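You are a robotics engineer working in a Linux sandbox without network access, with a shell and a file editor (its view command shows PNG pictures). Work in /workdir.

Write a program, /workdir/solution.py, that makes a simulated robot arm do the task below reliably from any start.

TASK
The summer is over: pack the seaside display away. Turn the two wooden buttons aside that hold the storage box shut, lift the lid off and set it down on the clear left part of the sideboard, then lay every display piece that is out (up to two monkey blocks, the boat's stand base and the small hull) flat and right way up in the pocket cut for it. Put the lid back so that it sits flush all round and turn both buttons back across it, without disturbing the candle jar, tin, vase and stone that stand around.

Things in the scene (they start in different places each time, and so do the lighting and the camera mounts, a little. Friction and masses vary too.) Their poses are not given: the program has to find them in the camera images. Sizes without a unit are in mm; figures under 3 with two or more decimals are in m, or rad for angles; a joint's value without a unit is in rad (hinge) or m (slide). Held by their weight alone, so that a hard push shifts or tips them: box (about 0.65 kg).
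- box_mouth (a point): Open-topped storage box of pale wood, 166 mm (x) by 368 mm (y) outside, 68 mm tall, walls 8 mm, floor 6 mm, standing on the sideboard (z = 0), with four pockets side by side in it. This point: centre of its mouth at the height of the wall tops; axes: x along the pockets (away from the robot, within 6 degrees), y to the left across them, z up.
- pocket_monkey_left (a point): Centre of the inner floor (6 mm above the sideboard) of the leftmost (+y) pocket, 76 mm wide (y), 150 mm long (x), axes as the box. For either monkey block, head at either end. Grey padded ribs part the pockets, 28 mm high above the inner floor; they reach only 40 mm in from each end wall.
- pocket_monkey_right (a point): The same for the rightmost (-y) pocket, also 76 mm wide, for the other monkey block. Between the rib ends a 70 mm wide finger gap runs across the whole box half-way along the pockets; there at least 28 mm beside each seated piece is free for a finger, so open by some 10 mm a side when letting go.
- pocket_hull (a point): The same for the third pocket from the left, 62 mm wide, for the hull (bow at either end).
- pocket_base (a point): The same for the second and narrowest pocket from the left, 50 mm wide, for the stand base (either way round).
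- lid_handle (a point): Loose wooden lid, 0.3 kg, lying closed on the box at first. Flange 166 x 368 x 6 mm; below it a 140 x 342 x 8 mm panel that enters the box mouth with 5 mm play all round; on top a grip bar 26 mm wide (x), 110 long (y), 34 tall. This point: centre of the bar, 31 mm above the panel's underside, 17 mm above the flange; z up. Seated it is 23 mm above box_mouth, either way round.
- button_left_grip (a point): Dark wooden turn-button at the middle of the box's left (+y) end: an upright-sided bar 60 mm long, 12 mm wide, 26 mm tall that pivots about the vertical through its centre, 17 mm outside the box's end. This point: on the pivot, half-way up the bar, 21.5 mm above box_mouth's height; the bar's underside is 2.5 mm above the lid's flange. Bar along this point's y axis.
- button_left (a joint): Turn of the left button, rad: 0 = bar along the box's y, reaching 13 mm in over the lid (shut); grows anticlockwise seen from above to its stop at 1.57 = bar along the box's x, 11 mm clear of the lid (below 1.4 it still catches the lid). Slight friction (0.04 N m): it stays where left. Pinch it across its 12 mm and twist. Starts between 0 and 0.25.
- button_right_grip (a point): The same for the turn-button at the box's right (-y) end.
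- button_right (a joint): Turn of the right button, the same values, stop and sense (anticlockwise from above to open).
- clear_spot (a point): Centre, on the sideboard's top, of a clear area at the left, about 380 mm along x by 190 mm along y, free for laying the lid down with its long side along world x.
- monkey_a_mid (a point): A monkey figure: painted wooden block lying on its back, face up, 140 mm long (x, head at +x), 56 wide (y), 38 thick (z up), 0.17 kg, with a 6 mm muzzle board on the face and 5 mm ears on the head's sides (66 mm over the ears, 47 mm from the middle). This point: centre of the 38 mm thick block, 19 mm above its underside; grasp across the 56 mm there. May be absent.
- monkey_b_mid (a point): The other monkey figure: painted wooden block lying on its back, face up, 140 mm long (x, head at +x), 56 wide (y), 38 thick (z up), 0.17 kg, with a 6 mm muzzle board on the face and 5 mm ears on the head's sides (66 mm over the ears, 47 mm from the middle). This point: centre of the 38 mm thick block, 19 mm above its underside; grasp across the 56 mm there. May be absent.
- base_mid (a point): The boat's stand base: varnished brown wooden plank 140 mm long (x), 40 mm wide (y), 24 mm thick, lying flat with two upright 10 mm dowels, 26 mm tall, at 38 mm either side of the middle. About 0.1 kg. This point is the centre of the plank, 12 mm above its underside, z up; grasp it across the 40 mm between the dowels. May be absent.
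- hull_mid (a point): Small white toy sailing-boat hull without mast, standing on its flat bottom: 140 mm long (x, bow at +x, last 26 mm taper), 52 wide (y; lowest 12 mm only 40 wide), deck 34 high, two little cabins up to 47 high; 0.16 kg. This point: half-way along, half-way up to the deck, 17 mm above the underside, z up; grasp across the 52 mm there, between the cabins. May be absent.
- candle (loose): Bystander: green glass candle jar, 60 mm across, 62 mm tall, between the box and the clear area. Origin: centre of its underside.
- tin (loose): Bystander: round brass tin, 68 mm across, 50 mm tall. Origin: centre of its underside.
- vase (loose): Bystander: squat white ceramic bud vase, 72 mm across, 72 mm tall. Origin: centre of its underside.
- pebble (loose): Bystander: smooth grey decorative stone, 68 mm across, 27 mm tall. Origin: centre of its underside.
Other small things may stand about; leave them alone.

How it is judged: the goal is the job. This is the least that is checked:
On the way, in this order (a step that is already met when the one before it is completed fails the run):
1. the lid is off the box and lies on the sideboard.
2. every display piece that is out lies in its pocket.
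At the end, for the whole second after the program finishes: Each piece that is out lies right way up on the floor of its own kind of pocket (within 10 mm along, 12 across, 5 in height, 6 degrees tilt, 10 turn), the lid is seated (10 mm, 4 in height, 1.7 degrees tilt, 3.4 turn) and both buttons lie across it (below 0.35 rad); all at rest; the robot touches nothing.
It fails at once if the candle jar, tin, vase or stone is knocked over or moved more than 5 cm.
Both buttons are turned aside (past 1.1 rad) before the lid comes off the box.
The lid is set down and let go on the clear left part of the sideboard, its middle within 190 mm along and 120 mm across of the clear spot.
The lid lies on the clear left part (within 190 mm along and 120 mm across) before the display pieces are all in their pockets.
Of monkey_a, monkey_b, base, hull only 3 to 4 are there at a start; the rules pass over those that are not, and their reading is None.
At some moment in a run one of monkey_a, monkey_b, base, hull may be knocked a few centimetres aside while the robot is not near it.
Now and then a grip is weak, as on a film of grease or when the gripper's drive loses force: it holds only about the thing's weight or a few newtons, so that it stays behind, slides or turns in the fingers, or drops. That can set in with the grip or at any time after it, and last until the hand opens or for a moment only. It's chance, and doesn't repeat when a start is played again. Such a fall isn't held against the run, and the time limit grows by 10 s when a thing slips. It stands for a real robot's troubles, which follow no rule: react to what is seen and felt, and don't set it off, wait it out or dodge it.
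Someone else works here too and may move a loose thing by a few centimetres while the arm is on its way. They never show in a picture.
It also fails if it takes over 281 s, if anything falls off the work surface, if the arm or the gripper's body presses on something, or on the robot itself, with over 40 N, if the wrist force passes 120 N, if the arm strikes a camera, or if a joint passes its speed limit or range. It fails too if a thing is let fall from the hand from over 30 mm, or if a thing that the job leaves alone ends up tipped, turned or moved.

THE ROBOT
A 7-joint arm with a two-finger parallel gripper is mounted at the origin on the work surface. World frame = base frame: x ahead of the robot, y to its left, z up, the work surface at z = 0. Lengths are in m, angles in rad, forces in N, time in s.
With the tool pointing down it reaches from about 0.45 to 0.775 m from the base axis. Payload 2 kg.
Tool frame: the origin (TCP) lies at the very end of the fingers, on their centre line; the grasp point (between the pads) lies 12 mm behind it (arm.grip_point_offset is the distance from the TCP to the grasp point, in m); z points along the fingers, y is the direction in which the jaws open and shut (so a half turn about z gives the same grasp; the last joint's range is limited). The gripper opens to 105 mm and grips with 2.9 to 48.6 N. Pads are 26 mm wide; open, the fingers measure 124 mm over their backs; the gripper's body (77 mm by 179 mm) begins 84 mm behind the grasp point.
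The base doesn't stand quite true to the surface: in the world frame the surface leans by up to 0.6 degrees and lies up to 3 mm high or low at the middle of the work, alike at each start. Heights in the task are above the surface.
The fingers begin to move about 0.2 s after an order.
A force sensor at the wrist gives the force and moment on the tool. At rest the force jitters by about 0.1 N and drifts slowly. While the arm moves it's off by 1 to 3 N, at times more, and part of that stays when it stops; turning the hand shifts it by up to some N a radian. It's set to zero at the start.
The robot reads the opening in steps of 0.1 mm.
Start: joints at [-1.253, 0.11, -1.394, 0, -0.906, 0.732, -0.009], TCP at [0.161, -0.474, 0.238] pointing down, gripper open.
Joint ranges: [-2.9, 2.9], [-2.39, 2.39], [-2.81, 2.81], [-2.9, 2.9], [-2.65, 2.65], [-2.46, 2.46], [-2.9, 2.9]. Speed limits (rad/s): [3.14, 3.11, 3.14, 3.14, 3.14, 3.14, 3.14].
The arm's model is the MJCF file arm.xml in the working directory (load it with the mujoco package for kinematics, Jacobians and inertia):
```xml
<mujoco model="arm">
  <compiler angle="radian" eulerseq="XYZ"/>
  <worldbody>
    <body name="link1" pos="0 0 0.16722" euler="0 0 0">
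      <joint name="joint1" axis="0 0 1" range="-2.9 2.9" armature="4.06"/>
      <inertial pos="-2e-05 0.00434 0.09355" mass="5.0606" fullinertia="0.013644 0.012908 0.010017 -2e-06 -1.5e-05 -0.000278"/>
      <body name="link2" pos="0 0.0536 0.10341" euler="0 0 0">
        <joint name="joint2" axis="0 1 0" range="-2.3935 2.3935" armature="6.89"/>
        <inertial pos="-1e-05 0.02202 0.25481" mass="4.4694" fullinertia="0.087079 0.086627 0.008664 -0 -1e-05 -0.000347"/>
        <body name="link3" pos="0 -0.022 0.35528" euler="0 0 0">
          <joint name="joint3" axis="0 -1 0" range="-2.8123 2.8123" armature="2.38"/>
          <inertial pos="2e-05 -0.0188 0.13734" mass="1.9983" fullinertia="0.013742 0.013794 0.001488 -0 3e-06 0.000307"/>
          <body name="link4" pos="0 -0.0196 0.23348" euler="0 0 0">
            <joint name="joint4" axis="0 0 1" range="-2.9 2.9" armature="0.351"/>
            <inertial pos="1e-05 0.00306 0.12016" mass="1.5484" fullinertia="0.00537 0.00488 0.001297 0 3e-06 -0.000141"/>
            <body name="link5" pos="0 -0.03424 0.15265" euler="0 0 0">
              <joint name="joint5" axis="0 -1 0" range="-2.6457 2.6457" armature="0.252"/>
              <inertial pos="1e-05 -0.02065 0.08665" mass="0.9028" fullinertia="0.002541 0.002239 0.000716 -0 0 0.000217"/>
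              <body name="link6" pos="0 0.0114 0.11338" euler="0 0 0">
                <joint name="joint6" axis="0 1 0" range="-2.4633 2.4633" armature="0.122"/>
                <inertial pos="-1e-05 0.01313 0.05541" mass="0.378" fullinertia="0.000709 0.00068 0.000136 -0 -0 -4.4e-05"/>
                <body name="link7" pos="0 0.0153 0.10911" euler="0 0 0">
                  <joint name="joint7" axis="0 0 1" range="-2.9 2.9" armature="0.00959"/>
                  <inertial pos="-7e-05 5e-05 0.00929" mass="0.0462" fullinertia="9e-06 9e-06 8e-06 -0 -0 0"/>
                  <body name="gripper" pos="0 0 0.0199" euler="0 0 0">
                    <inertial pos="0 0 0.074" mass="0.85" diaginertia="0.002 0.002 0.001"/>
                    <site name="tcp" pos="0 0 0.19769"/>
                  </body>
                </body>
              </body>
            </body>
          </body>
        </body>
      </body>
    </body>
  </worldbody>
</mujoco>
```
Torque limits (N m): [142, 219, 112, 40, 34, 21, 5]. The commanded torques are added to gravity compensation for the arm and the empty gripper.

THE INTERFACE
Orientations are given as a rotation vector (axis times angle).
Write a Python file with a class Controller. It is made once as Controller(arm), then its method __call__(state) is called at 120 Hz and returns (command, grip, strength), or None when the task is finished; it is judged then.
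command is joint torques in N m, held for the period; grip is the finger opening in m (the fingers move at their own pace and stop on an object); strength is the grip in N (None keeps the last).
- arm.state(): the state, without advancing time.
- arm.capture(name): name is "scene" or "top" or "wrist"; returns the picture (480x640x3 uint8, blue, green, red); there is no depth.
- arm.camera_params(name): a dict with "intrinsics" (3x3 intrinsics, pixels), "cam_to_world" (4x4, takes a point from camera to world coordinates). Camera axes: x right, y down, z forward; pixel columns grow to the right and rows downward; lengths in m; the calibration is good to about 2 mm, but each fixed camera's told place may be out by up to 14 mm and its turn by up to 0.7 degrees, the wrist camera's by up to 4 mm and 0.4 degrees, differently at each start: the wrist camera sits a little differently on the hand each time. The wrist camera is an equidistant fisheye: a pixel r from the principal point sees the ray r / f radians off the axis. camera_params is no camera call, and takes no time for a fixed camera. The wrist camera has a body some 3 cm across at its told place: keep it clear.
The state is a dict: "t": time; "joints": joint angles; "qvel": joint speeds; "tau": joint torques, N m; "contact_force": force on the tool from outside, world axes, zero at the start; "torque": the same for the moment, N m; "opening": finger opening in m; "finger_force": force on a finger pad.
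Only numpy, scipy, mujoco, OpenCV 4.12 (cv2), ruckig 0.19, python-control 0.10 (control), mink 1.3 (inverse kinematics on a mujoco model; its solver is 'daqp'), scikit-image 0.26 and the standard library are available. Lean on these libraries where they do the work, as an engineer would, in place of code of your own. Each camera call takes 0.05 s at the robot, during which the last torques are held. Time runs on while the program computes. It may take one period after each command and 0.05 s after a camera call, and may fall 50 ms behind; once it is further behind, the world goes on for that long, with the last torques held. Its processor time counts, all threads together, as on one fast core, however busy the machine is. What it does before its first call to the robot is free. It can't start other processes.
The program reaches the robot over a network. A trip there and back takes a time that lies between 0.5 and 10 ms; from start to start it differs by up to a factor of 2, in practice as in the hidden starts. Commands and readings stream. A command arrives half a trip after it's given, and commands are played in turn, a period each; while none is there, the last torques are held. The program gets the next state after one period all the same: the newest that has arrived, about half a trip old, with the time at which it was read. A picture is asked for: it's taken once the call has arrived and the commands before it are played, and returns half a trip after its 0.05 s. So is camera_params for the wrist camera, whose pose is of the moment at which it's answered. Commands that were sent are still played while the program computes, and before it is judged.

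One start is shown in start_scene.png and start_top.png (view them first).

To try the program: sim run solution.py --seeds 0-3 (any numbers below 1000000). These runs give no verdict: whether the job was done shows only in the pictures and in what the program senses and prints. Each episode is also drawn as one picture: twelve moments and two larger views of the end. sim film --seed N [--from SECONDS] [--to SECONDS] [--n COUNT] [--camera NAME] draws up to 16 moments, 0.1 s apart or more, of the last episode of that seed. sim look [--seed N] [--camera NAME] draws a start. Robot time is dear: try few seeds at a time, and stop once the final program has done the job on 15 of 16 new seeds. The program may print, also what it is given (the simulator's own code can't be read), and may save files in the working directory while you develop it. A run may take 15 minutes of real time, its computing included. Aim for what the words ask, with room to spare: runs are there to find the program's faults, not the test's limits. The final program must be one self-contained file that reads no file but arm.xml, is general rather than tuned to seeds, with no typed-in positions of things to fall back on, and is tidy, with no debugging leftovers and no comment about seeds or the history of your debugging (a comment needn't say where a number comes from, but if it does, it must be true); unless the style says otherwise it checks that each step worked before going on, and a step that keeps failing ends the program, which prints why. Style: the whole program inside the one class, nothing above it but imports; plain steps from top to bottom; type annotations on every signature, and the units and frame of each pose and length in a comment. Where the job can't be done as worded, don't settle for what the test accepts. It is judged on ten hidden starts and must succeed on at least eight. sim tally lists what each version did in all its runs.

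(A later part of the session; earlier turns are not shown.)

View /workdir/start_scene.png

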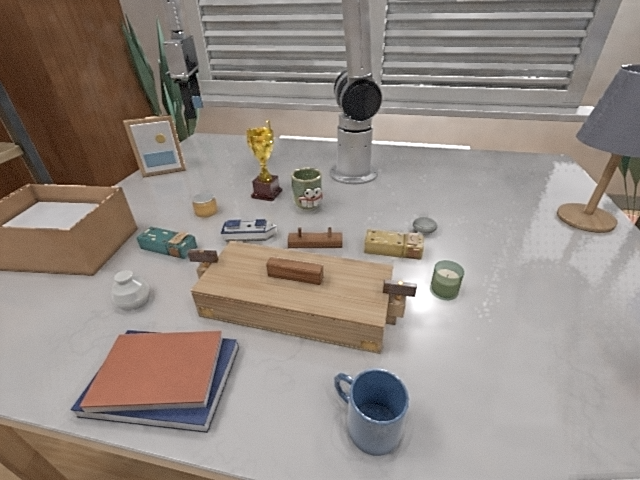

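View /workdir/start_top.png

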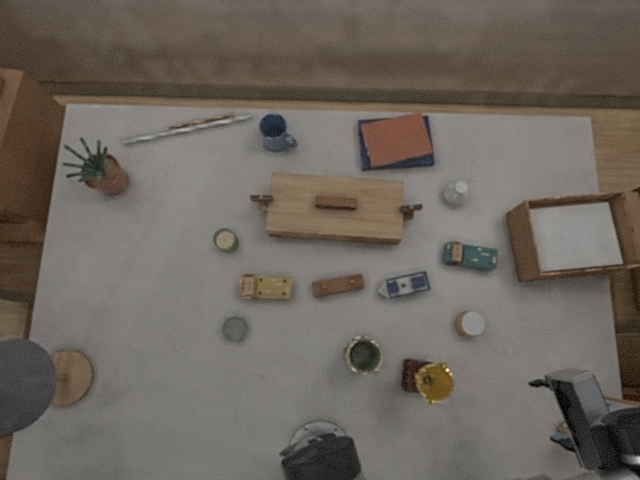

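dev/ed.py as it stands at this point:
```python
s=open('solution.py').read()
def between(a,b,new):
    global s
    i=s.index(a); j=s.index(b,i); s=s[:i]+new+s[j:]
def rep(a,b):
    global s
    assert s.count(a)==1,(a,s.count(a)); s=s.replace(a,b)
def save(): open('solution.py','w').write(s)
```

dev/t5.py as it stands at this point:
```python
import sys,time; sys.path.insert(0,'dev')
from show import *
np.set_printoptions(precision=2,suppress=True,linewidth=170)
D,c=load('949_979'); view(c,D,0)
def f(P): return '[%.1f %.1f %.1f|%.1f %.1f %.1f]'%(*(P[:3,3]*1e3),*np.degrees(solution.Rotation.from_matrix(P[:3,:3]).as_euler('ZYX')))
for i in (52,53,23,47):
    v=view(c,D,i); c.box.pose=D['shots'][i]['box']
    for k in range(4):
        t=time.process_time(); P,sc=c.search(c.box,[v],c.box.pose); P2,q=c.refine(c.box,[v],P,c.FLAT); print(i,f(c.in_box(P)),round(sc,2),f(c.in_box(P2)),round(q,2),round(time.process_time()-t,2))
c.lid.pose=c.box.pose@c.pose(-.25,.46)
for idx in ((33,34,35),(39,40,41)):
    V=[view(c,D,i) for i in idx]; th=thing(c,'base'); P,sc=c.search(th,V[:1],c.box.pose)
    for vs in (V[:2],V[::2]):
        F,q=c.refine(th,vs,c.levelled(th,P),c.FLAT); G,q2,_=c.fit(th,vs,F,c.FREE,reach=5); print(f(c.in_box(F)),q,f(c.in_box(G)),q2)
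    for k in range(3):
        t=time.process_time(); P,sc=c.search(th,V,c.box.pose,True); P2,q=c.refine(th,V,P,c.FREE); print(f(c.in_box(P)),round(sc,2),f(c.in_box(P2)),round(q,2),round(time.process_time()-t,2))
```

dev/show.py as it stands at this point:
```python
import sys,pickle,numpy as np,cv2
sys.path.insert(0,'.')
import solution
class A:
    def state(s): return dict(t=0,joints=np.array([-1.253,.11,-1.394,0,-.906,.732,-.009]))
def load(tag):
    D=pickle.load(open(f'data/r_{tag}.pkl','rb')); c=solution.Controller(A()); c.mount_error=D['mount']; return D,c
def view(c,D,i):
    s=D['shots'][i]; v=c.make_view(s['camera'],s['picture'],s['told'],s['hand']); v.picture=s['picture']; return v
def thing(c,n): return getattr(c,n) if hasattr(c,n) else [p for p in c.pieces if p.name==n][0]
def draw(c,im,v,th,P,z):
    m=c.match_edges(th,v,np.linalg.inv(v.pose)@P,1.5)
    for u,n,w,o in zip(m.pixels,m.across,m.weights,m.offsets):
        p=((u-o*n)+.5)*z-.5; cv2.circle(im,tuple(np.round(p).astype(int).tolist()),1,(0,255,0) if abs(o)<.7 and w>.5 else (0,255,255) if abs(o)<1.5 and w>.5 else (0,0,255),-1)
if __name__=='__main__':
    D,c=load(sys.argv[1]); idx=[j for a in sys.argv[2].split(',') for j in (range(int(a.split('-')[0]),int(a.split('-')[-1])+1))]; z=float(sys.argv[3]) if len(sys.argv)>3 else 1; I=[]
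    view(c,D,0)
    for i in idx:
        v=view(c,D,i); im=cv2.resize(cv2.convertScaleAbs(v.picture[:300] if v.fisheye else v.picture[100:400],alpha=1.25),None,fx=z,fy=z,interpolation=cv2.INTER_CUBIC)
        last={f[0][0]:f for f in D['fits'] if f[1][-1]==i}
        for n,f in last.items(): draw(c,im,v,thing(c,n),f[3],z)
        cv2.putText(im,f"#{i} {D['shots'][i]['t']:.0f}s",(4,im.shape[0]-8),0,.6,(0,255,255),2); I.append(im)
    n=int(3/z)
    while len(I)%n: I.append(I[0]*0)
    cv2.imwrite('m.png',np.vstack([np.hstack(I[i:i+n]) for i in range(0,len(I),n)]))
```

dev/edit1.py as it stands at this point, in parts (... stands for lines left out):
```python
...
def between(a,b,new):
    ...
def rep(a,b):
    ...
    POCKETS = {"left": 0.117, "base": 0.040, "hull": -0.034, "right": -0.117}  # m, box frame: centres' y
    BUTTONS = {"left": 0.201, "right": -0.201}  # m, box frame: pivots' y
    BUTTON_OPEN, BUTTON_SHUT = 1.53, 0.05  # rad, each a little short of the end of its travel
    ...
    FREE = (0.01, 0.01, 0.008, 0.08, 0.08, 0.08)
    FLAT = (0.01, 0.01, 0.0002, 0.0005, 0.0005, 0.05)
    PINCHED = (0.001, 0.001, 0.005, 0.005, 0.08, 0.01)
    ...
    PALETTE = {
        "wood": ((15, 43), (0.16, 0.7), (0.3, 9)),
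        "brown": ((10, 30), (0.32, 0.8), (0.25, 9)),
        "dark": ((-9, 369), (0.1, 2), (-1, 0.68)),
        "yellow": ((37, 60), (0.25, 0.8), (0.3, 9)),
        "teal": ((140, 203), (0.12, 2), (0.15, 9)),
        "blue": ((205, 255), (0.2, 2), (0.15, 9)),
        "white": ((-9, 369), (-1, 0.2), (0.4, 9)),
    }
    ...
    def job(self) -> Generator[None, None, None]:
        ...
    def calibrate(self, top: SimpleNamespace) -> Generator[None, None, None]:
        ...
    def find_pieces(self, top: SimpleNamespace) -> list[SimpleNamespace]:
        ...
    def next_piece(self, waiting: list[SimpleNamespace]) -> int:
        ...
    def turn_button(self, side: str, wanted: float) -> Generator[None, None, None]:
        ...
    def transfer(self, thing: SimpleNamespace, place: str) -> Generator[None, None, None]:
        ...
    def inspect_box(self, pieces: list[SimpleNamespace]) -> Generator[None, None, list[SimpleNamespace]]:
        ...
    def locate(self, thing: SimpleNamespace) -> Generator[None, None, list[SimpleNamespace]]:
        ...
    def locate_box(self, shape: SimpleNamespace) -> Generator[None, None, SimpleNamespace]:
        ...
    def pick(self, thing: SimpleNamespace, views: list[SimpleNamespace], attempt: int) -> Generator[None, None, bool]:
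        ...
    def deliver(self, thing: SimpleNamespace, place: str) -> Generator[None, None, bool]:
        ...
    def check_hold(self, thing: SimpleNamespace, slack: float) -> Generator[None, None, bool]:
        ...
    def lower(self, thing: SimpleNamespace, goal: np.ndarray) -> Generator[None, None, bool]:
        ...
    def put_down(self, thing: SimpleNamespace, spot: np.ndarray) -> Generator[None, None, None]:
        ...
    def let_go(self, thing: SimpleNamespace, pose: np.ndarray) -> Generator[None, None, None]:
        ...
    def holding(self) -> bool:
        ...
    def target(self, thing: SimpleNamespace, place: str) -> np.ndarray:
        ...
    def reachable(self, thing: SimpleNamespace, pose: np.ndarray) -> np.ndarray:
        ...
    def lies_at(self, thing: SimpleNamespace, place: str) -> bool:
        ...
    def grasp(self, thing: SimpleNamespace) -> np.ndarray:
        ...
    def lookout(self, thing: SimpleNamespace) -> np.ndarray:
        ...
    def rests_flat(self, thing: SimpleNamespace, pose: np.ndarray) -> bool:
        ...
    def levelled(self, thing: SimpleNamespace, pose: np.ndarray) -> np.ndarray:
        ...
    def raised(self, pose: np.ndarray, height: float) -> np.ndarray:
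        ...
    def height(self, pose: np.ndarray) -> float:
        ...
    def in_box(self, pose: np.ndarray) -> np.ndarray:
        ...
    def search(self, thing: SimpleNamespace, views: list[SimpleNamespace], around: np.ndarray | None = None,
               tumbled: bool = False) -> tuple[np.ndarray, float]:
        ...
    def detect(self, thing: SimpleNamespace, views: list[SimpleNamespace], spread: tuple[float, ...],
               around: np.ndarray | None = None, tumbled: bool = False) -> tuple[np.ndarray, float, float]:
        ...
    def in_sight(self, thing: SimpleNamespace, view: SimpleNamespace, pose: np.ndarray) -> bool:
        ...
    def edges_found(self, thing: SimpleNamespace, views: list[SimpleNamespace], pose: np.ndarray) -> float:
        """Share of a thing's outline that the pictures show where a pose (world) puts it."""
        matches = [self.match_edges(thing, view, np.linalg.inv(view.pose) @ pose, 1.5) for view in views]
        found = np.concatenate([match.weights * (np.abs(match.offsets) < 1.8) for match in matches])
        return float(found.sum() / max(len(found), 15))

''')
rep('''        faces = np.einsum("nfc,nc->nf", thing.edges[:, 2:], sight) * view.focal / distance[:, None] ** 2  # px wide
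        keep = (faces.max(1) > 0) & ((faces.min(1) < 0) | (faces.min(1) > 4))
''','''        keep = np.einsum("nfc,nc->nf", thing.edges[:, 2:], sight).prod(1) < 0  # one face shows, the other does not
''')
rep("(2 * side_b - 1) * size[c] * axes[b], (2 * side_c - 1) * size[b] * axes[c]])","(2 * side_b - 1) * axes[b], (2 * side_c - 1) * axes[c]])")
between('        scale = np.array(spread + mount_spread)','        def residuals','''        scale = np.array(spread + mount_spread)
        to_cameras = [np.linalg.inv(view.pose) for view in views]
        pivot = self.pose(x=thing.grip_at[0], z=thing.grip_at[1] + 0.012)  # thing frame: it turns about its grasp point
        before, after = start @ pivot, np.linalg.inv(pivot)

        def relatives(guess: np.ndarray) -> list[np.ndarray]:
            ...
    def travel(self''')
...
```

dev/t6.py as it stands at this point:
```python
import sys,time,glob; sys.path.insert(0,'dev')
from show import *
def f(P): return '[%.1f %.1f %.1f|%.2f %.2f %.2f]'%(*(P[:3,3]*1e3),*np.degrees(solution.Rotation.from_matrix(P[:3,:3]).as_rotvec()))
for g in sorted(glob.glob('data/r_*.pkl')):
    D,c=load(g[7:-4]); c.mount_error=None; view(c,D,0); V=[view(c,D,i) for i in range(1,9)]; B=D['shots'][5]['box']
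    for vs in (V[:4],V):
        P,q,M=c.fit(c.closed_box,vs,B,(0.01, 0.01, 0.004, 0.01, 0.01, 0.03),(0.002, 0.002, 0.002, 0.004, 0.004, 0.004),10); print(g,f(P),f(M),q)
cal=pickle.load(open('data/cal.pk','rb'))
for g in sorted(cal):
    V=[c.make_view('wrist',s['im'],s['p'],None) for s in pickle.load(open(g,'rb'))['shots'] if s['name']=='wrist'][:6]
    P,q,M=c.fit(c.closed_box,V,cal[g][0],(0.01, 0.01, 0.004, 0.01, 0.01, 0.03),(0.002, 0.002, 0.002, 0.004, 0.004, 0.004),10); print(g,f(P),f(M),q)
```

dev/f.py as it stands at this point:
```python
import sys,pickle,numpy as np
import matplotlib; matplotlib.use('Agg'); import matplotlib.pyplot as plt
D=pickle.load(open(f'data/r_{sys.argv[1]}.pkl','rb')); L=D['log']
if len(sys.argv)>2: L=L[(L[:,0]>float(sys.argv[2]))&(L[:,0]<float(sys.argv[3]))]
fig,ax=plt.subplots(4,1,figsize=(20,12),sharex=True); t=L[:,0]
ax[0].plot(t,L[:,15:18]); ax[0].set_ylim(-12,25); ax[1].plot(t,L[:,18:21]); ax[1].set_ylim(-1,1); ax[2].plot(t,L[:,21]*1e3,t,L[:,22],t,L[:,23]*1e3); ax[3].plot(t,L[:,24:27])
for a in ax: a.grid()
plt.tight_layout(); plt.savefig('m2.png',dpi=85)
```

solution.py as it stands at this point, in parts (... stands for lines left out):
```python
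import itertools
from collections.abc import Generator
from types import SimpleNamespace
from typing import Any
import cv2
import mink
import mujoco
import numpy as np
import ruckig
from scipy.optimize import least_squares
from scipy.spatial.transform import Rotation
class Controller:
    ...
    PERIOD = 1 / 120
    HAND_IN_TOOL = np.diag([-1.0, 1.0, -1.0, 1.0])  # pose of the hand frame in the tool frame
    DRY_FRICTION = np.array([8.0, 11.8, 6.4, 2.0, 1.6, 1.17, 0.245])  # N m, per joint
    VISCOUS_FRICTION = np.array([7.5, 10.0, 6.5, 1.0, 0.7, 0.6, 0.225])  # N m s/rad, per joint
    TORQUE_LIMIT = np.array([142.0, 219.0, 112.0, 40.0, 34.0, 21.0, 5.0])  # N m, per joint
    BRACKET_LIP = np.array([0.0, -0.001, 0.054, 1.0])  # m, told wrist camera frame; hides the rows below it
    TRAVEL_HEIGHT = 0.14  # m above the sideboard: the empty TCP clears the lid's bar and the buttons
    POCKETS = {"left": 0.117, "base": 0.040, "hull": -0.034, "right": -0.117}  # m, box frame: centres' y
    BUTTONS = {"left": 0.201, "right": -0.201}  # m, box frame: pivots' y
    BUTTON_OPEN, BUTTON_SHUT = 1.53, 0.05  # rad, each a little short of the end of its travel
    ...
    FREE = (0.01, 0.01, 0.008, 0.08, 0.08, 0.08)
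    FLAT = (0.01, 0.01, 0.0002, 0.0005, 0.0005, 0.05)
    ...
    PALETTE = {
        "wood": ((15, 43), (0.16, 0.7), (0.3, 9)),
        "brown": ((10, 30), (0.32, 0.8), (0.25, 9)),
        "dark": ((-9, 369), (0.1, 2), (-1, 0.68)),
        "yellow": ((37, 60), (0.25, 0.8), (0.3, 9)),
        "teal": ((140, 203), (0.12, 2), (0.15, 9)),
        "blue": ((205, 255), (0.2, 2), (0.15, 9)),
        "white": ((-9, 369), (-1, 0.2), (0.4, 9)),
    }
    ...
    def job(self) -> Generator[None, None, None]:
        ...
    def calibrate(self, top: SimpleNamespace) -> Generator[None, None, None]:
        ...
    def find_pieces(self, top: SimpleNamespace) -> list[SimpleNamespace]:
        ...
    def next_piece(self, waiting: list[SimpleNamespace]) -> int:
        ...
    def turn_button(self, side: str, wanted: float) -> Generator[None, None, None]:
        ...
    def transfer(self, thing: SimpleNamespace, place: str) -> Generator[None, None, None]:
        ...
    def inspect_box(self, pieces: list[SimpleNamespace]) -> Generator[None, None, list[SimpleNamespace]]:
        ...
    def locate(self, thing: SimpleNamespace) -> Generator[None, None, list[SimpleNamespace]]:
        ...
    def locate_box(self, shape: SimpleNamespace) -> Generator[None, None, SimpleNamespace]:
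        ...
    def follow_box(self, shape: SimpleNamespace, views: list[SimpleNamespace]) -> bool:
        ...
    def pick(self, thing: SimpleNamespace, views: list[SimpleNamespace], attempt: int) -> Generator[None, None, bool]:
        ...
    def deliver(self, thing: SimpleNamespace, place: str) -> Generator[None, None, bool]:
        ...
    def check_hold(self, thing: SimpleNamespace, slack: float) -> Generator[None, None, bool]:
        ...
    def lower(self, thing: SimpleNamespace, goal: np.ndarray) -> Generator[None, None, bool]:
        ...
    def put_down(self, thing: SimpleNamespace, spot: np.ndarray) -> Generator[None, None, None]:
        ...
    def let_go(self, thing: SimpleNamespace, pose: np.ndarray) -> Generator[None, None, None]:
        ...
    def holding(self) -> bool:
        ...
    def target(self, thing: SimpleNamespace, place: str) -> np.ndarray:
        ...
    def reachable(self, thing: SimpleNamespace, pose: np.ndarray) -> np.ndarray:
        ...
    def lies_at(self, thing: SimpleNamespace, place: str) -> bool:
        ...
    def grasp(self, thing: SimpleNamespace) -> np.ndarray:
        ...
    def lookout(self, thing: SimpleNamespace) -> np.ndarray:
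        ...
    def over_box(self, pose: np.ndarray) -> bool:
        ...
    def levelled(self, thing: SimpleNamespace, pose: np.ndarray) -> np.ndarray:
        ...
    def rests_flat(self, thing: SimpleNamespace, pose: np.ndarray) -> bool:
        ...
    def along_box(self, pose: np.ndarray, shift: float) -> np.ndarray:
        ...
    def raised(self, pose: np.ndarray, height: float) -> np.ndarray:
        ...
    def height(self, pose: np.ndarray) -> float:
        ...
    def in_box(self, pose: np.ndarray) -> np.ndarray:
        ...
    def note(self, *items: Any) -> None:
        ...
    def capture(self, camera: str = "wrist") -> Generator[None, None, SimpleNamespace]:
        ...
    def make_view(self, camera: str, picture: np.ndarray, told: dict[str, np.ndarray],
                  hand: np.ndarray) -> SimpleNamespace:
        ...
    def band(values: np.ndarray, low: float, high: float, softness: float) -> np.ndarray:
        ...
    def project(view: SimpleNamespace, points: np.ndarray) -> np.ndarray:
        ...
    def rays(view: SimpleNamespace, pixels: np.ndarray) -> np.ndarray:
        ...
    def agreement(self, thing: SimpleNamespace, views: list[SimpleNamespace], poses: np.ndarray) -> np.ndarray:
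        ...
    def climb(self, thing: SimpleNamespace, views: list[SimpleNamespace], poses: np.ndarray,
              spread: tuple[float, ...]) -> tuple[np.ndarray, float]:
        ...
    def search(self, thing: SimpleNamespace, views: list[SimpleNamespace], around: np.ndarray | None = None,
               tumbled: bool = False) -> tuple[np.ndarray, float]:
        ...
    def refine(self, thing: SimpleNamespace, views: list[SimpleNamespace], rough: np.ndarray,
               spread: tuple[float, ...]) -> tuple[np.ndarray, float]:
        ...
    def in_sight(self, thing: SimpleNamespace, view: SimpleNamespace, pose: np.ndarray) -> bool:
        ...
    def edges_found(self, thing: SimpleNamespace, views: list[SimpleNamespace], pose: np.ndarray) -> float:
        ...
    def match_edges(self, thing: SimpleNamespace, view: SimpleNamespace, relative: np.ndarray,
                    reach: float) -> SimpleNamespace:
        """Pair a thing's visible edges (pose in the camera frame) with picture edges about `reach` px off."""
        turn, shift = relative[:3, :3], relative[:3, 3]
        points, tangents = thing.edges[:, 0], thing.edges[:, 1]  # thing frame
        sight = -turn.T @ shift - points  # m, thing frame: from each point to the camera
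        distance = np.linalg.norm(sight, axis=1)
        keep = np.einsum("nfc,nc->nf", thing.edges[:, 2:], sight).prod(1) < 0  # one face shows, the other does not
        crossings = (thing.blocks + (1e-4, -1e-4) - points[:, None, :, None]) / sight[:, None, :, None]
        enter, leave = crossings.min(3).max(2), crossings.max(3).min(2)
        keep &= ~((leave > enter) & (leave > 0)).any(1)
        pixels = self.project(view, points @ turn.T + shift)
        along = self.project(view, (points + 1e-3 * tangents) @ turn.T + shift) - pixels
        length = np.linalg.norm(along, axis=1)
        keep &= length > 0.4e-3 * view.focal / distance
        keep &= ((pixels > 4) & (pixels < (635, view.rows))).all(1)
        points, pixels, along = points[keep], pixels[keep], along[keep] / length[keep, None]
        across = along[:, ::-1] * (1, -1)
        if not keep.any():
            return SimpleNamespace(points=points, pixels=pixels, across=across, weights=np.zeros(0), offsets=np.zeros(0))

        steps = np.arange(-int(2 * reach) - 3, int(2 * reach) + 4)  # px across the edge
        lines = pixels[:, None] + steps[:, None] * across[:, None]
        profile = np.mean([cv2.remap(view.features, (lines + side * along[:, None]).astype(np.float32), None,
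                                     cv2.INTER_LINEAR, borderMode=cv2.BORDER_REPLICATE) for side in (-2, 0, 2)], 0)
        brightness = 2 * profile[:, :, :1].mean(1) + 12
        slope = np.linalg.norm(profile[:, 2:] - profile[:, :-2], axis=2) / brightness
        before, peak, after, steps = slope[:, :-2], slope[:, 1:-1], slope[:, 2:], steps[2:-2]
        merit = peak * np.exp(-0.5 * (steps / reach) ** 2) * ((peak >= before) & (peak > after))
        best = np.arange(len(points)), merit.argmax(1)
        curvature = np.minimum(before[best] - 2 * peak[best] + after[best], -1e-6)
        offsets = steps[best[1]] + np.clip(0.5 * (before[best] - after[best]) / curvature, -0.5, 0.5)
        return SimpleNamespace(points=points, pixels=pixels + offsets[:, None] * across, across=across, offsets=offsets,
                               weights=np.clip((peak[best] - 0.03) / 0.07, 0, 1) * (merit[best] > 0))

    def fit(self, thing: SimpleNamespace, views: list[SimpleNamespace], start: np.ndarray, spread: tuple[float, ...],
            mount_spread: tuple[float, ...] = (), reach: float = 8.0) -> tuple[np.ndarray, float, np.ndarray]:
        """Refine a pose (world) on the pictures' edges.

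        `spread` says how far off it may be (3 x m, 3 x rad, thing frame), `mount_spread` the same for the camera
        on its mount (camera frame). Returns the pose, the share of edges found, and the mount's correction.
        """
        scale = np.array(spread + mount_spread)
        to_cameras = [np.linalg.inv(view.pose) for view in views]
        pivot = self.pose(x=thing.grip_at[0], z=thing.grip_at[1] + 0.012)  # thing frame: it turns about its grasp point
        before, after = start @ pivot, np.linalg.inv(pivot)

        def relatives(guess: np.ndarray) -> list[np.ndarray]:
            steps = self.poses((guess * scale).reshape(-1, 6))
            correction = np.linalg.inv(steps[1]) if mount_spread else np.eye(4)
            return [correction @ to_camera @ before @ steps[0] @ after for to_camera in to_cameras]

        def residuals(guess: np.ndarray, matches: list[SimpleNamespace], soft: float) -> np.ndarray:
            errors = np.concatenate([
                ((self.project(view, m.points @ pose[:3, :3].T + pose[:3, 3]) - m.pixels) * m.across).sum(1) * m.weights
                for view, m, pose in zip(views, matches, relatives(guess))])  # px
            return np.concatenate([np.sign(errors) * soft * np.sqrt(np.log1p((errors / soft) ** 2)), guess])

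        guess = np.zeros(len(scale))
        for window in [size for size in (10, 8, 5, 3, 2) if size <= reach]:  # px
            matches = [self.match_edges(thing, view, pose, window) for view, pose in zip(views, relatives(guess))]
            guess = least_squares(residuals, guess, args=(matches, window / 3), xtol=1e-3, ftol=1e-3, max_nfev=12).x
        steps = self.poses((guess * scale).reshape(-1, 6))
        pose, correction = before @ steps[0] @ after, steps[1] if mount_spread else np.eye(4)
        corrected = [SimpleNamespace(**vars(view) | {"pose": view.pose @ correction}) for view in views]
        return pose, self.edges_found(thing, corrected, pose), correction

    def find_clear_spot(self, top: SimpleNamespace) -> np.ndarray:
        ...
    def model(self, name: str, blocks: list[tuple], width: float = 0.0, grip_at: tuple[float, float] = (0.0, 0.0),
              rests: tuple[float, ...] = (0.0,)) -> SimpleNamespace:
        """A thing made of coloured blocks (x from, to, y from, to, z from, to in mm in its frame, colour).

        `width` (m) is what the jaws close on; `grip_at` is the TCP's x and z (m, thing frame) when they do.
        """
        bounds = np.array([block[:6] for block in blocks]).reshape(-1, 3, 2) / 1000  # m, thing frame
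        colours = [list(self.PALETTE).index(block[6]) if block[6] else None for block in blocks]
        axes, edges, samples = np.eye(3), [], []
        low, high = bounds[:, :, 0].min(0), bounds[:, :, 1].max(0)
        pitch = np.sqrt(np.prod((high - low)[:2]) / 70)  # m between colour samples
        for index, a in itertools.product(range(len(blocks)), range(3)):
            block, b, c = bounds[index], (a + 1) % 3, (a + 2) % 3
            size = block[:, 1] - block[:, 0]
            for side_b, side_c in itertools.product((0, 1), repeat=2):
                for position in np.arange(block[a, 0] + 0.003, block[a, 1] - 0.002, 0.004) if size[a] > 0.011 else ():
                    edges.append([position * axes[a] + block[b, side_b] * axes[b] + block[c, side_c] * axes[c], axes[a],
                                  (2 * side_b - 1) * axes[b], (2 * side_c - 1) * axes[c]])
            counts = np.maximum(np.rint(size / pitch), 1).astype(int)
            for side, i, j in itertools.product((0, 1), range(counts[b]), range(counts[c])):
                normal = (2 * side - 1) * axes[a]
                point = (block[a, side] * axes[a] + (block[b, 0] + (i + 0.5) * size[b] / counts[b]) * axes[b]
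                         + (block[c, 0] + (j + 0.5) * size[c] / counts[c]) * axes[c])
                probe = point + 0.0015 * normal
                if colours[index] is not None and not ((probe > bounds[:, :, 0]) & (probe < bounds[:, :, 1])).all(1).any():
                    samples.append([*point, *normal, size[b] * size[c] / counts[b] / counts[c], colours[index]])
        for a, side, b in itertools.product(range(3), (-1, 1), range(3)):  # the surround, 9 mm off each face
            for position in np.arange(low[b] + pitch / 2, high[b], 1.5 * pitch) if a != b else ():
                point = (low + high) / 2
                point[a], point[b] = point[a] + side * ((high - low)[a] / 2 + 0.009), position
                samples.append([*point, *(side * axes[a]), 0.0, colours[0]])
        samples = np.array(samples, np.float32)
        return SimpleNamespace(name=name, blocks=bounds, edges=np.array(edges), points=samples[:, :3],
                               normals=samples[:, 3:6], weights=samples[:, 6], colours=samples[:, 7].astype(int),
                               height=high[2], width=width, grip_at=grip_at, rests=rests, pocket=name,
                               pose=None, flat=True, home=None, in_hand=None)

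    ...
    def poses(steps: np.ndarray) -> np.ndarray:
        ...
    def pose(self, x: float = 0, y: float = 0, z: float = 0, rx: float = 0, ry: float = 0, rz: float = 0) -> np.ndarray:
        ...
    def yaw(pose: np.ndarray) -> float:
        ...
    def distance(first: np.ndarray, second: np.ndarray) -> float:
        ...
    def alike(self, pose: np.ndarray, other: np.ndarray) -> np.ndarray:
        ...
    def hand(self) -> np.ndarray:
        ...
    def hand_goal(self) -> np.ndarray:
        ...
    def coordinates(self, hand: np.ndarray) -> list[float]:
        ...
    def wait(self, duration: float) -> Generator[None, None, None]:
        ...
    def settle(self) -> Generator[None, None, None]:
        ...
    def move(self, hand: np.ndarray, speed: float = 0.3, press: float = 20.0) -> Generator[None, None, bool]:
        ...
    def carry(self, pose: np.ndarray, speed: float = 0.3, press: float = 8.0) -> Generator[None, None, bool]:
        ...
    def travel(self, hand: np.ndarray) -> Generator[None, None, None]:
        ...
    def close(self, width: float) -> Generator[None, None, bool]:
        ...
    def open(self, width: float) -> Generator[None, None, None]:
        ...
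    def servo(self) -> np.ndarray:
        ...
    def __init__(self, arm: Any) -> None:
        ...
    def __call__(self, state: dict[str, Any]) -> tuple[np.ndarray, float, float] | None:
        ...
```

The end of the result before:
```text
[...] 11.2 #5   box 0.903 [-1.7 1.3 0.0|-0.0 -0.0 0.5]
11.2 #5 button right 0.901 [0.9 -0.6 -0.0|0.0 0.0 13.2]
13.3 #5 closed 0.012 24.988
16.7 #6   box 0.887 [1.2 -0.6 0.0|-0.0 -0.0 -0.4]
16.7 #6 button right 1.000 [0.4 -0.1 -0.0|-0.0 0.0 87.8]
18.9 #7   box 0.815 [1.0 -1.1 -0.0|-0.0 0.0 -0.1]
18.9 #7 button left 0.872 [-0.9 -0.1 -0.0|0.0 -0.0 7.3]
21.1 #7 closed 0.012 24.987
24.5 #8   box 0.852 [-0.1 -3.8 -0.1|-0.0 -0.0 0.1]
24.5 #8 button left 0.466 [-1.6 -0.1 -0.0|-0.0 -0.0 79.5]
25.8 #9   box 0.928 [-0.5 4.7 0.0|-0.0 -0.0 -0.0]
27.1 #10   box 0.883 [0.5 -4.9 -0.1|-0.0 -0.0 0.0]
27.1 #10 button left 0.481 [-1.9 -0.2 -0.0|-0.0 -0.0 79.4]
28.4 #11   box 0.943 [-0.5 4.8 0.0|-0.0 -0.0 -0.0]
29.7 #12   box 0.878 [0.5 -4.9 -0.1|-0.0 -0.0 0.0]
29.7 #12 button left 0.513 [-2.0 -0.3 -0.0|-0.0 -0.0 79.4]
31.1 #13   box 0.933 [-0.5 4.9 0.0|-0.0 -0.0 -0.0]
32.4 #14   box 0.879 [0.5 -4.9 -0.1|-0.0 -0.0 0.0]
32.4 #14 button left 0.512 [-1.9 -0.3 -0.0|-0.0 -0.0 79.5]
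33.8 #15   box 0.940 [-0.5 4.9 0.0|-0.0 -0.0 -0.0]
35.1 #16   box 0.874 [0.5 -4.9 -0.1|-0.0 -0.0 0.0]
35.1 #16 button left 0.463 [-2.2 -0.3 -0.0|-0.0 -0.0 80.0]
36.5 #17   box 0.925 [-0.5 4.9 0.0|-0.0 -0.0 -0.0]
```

```bash
cd /workdir; sim film --seed 2 --from 53 --to 61.6 --n 12 --camera scene
```

View /workdir/pics/film_11_1.png

```text
picture: /workdir/pics/part_1_2.png
```

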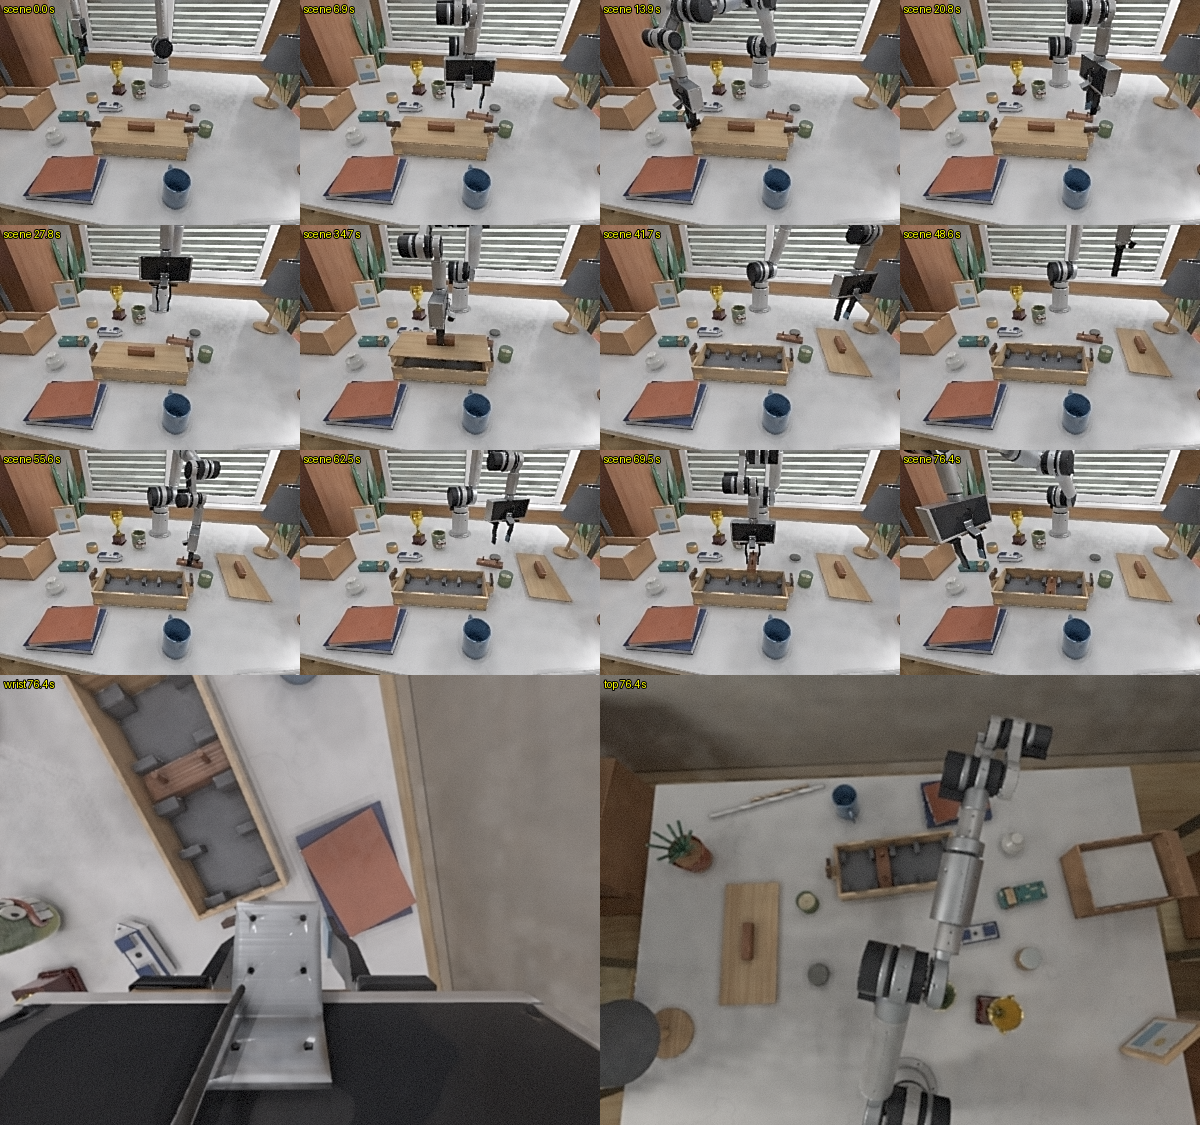

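```bash
cd /workdir; cat > dev/wrap.py <<'E'


import pickle, time, os, traceback
Solution = Controller
class Controller(Solution):
    def __init__(s, arm):
        s.nshots=0; s.log=[]
        np.set_printoptions(precision=3,suppress=True,linewidth=170)
        T=arm.camera_params('top')['cam_to_world']; s.tag='%03d_%03d'%(round(T[0,3]*1e4)%1000,round(T[1,3]*1e4)%1000); print(s.tag)
        s.ftxt=open(f'data/r_{s.tag}.txt','w'); s.fp=open(f'data/r_{s.tag}.pkl','wb')
        super().__init__(arm)
    def dump(s,k,o): pickle.dump((k,o),s.fp); s.fp.flush()
    def note(s,*items):
        o=[]
        for i in items:
            if isinstance(i,np.ndarray) and i.shape==(4,4): o.append('[%.1f %.1f %.1f|%.1f %.1f %.1f]'%(*(i[:3,3]*1e3),*np.degrees(Rotation.from_matrix(i[:3,:3]).as_euler('ZYX'))))
            elif isinstance(i,(float,np.floating)): o.append('%.4f'%i if abs(i)<.07 else '%.2f'%i)
            else: o.append(str(i))
        s.ftxt.write('%.1f #%d '%(s.state['t'],s.nshots-1)+' '.join(o)+'\n'); s.ftxt.flush()
    def make_view(s,camera,picture,told,hand):
        v=super().make_view(camera,picture,told,hand); v.index=s.nshots; s.nshots+=1
        s.dump('shots',dict(camera=camera,picture=picture,told=told,hand=hand,t=s.state['t'],box=s.box.pose,mount=s.mount_error)); return v
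    def fit(s,thing,views,start,*a,**k):
        r=super().fit(thing,views,start,*a,**k)
        s.dump('fits',([n for n,x in vars(s).items() if x is thing and n!='held'] or [thing.name],[v.index for v in views],start,r[0],r[1])); return r
    def __call__(s,st):
        try: r=super().__call__(st)
        except Exception: print(traceback.format_exc()); r=None
        s.log.append(np.r_[st['t'],st['joints'],s.joints.q,st['contact_force'],st['torque'],st['opening'],st['finger_force'],s.grip,s.path.current_position])
        if r is None or len(s.log)>=24: s.dump('log',np.array(s.log)); s.log=[]
        return r
E
cat > dev/ld.py <<'E'
import pickle,numpy as np
def read(tag):
    D=dict(shots=[],fits=[],log=[])
    with open(f'data/r_{tag}.pkl','rb') as f:
        try:
            while True:
                k,o=pickle.load(f); D[k].append(o)
        except Exception: pass
    D['log']=np.vstack(D['log']); D['mount']=D['shots'][-1]['mount']; return D
E
sed -i "s/D=pickle.load(open(f'data\/r_{tag}.pkl','rb'));/D=read(tag) if not tag.startswith('old') else pickle.load(open(f'data\/{tag}.pk','rb'));/; s/^import solution/import solution; from ld import read/" dev/show.py
sed -i "s/last={f\[0\]\[0\]:f for f in D\['fits'\] if f\[1\]\[-1\]==i}/last={f[0][0]:f for f in sorted(D['fits'],key=lambda f:f[4]) if f[1][-1]==i}/" dev/show.py
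sed -i "s/D=pickle.load(open(f'data\/r_{sys.argv\[1\]}.pkl','rb'));/from ld import read; D=read(sys.argv[1]);/" dev/f.py
mv data/r_949_979.pkl data/old1.pk; sed -i "s/load('949_979')/load('old0')/" dev/t4.py dev/t5.py
cat > dev/edit5.py <<'E'
from ed import *
rep('''                point = (low + high) / 2
''','''                point = np.append((low + high)[:2] / 2, bounds[0, 2, 1])
''')
rep('''        for a, side, b in itertools.product(range(3), (-1, 1), range(3)):  # the surround, 9 mm off each face
            for position in np.arange(low[b] + pitch / 2, high[b], 1.5 * pitch) if a != b else ():
''','''        for (a, b), side in itertools.product(((0, 1), (1, 0)), (-1, 1)):  # the surround: a ring 9 mm outside its top
            for position in np.arange(low[b] + pitch / 2, high[b], pitch):
''')
rep("(2 * side_b - 1) * axes[b], (2 * side_c - 1) * axes[c]])","(2 * side_b - 1) * size[c] * axes[b], (2 * side_c - 1) * size[b] * axes[c]])")
rep('''        keep = np.einsum("nfc,nc->nf", thing.edges[:, 2:], sight).prod(1) < 0  # one face shows, the other does not
''','''        faces = np.einsum("nfc,nc->nf", thing.edges[:, 2:], sight) * view.focal / distance[:, None] ** 2  # px wide
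        keep = (faces.prod(1) < 0) | (creases & (faces.min(1) > 2.5))
''')
rep('''                    reach: float) -> SimpleNamespace:''','''                    reach: float, creases: bool = False) -> SimpleNamespace:''')
rep("self.match_edges(thing, view, pose, window) for","self.match_edges(thing, view, pose, window, self.CR) for")
rep("    PERIOD =","    CR = True\n    PERIOD =")
save()
E
python dev/edit5.py; python dev/t5.py | head -16; cat > dev/t7.py <<'E'
import sys,time,glob; sys.path.insert(0,'dev')
from show import *
def f(P): return '[%.1f %.1f %.1f|%.2f %.2f %.2f]'%(*(P[:3,3]*1e3),*np.degrees(solution.Rotation.from_matrix(P[:3,:3]).as_rotvec()))
for tag,idx in (('old1',(5,6,7,8,9)),('old0',(31,32,33,34,35,36,45,46,47))):
    D,c=load(tag); view(c,D,0); B=D['shots'][idx[0]]['box']; c.box.pose=B; sh=c.closed_box if tag=='old1' else c.box
    for i in idx:
        v=view(c,D,i); o=[]
        for c.CR in (False,True):
            E=[]
            for dx,dy in ((0,0),(.003,0),(-.003,0),(0,.003),(0,-.003)):
                P,q,_=c.fit(sh,[v],B@c.pose(dx,dy),c.FLAT); E.append(c.in_box(P)[:2,3]*1e3)
            o.append(str(np.round(E,1).tolist())+' %.2f'%q)
        print(i,*o,sep='\n   ')
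E
python dev/t7.py
```

```text
52 [11.1 -4.1 0.5|-175.7 0.0 0.0] 0.5 [11.1 -6.5 0.6|2.5 -0.0 -0.0] 0.41 0.36
52 [3.5 127.0 0.2|-177.4 0.0 0.0] 0.77 [5.0 130.4 0.4|2.6 0.0 -0.0] 0.82 0.34
52 [3.2 127.6 0.5|2.7 0.0 0.0] 0.82 [5.0 130.4 0.6|2.6 0.0 -0.0] 0.82 0.27
52 [4.1 100.5 0.0|2.8 0.0 0.0] 0.53 [6.3 101.4 0.4|-177.4 0.0 -0.0] 0.62 0.27
53 [3.8 127.4 -0.2|2.5 0.0 0.0] 0.82 [5.0 130.4 0.2|2.6 -0.0 -0.0] 0.84 0.3
53 [3.5 127.8 0.0|2.7 0.0 0.0] 0.81 [5.0 130.4 0.3|2.6 -0.0 -0.0] 0.84 0.53
53 [4.0 127.6 -0.1|2.7 0.0 0.0] 0.82 [5.0 130.4 0.3|2.6 -0.0 -0.0] 0.84 0.3
53 [4.0 127.0 0.1|2.9 0.0 0.0] 0.82 [5.0 130.4 0.4|2.6 0.0 -0.0] 0.84 0.28
23 [-6.0 4.1 0.0|1.4 0.0 0.0] 0.79 [-4.7 1.0 0.3|-178.5 0.0 -0.0] 0.83 0.36
23 [-6.2 3.8 -0.0|1.2 0.0 0.0] 0.79 [-4.7 1.0 0.3|-178.5 0.0 -0.0] 0.83 0.41
23 [-5.9 4.1 0.0|1.4 0.0 0.0] 0.79 [-4.7 1.0 0.3|-178.5 0.0 -0.0] 0.83 0.43
23 [-6.2 4.0 -0.0|1.0 0.0 0.0] 0.79 [-4.7 1.0 0.3|-178.5 0.0 -0.0] 0.83 0.44
47 [-0.8 2.6 0.0|-0.4 0.0 0.0] 0.74 [-0.1 1.0 0.4|179.9 0.0 0.0] 0.79 0.46
47 [-1.4 2.6 0.0|-0.3 0.0 0.0] 0.75 [-0.1 1.0 0.4|179.9 0.0 0.0] 0.79 0.44
47 [-0.8 2.8 0.0|-0.1 0.0 0.0] 0.74 [-0.1 1.0 0.4|179.9 0.0 0.0] 0.79 0.44
47 [-0.9 2.9 0.0|-0.3 0.0 0.0] 0.74 [-0.1 1.0 0.4|179.9 0.0 0.0] 0.79 0.33
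5
   [[-1.7, 1.3], [-1.7, 1.3], [-1.7, 1.3], [-1.8, 1.3], [-1.8, 1.3]] 0.90
   [[-1.7, 1.3], [-1.7, 1.3], [-1.7, 1.3], [-1.8, 1.3], [-1.8, 1.3]] 0.90
6
   [[-0.5, 0.7], [-0.5, 0.7], [-0.5, 0.7], [-0.5, 5.8], [-0.5, 0.7]] 0.89
   [[-0.5, 0.6], [-0.5, 0.6], [-0.5, 0.6], [-0.5, 0.6], [-0.5, 0.6]] 0.89
7
   [[0.5, -0.4], [0.5, -0.4], [0.4, -0.4], [0.5, -0.4], [0.4, -8.7]] 0.85
   [[0.4, -0.1], [0.4, -0.1], [0.4, -0.1], [0.4, -0.1], [0.4, -0.1]] 0.80
8
   [[0.4, -4.2], [0.4, -4.2], [0.4, -4.2], [0.4, -0.4], [0.4, -4.2]] 0.85
   [[0.4, -0.2], [0.4, -0.2], [0.4, -0.2], [0.4, -0.2], [0.4, -0.2]] 0.87
9
   [[-0.1, 0.4], [-0.1, 0.4], [-0.1, 0.4], [-0.1, 0.4], [-0.1, 0.4]] 0.93
   [[-0.0, 0.4], [-0.0, 0.4], [-0.0, 0.4], [-0.0, 0.4], [-0.0, 0.4]] 0.94
31
   [[-0.4, 0.5], [-0.4, 0.5], [-0.4, 0.5], [-0.4, 0.5], [-0.4, 0.5]] 0.90
   [[-0.4, 0.7], [-0.4, 0.7], [-0.4, 0.7], [-0.4, 0.7], [-0.4, 0.7]] 0.90
32
   [[-0.3, 0.0], [0.0, 0.1], [-0.3, 0.0], [0.0, 0.1], [-0.3, 0.0]] 0.94
   [[-0.2, 0.3], [-0.2, 0.3], [-0.2, 0.3], [-0.2, 0.3], [-0.2, 0.3]] 0.95
33
   [[-0.5, 0.6], [-0.5, 0.6], [-0.5, 0.6], [-0.5, 0.6], [-0.5, 0.6]] 0.80
   [[-0.5, 0.7], [-0.5, 0.7], [-0.5, 0.7], [-0.5, 0.7], [-0.5, 0.7]] 0.80
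34
   [[-0.3, 0.8], [-0.3, 0.8], [-0.3, 0.8], [-0.3, 0.8], [-0.3, 0.8]] 0.83
   [[-0.2, 0.8], [-0.2, 0.7], [-0.2, 0.8], [-0.2, 0.8], [-0.2, 0.7]] 0.83
35
   [[-0.8, 0.7], [-0.8, 0.7], [-0.8, 0.7], [-0.8, 0.7], [-0.8, 0.7]] 0.79
   [[-0.7, 0.8], [-0.7, 0.8], [-0.7, 0.8], [-0.7, 0.8], [-0.7, 0.8]] 0.79
36
   [[-0.3, 0.1], [-0.3, 0.1], [-0.3, 0.1], [-0.3, 0.1], [-0.3, 0.1]] 0.88
   [[-0.4, 0.3], [-0.4, 0.3], [-0.4, 0.3], [-0.4, 0.3], [-0.4, 0.3]] 0.84
45
   [[-0.7, 0.1], [-0.7, 0.1], [-0.7, 0.1], [-0.7, 0.1], [-0.7, 0.1]] 0.85
   [[-0.7, 0.5], [-0.7, 0.5], [-0.7, 0.5], [-0.7, 0.5], [-0.7, 0.5]] 0.84
46
   [[-0.5, -0.4], [-0.5, -0.4], [-0.5, -0.4], [-0.5, -0.4], [-0.5, -0.4]] 0.95
   [[-0.5, -0.0], [-0.5, -0.0], [-0.5, -0.0], [-0.5, -0.0], [-0.5, -0.0]] 0.95
47
   [[-0.8, 0.7], [-0.8, 0.7], [-0.8, 0.7], [-0.8, 0.7], [-0.8, 0.7]] 0.79
   [[-0.8, 0.7], [-0.8, 0.7], [-0.8, 0.7], [-0.8, 0.7], [-0.8, 0.7]] 0.78
```

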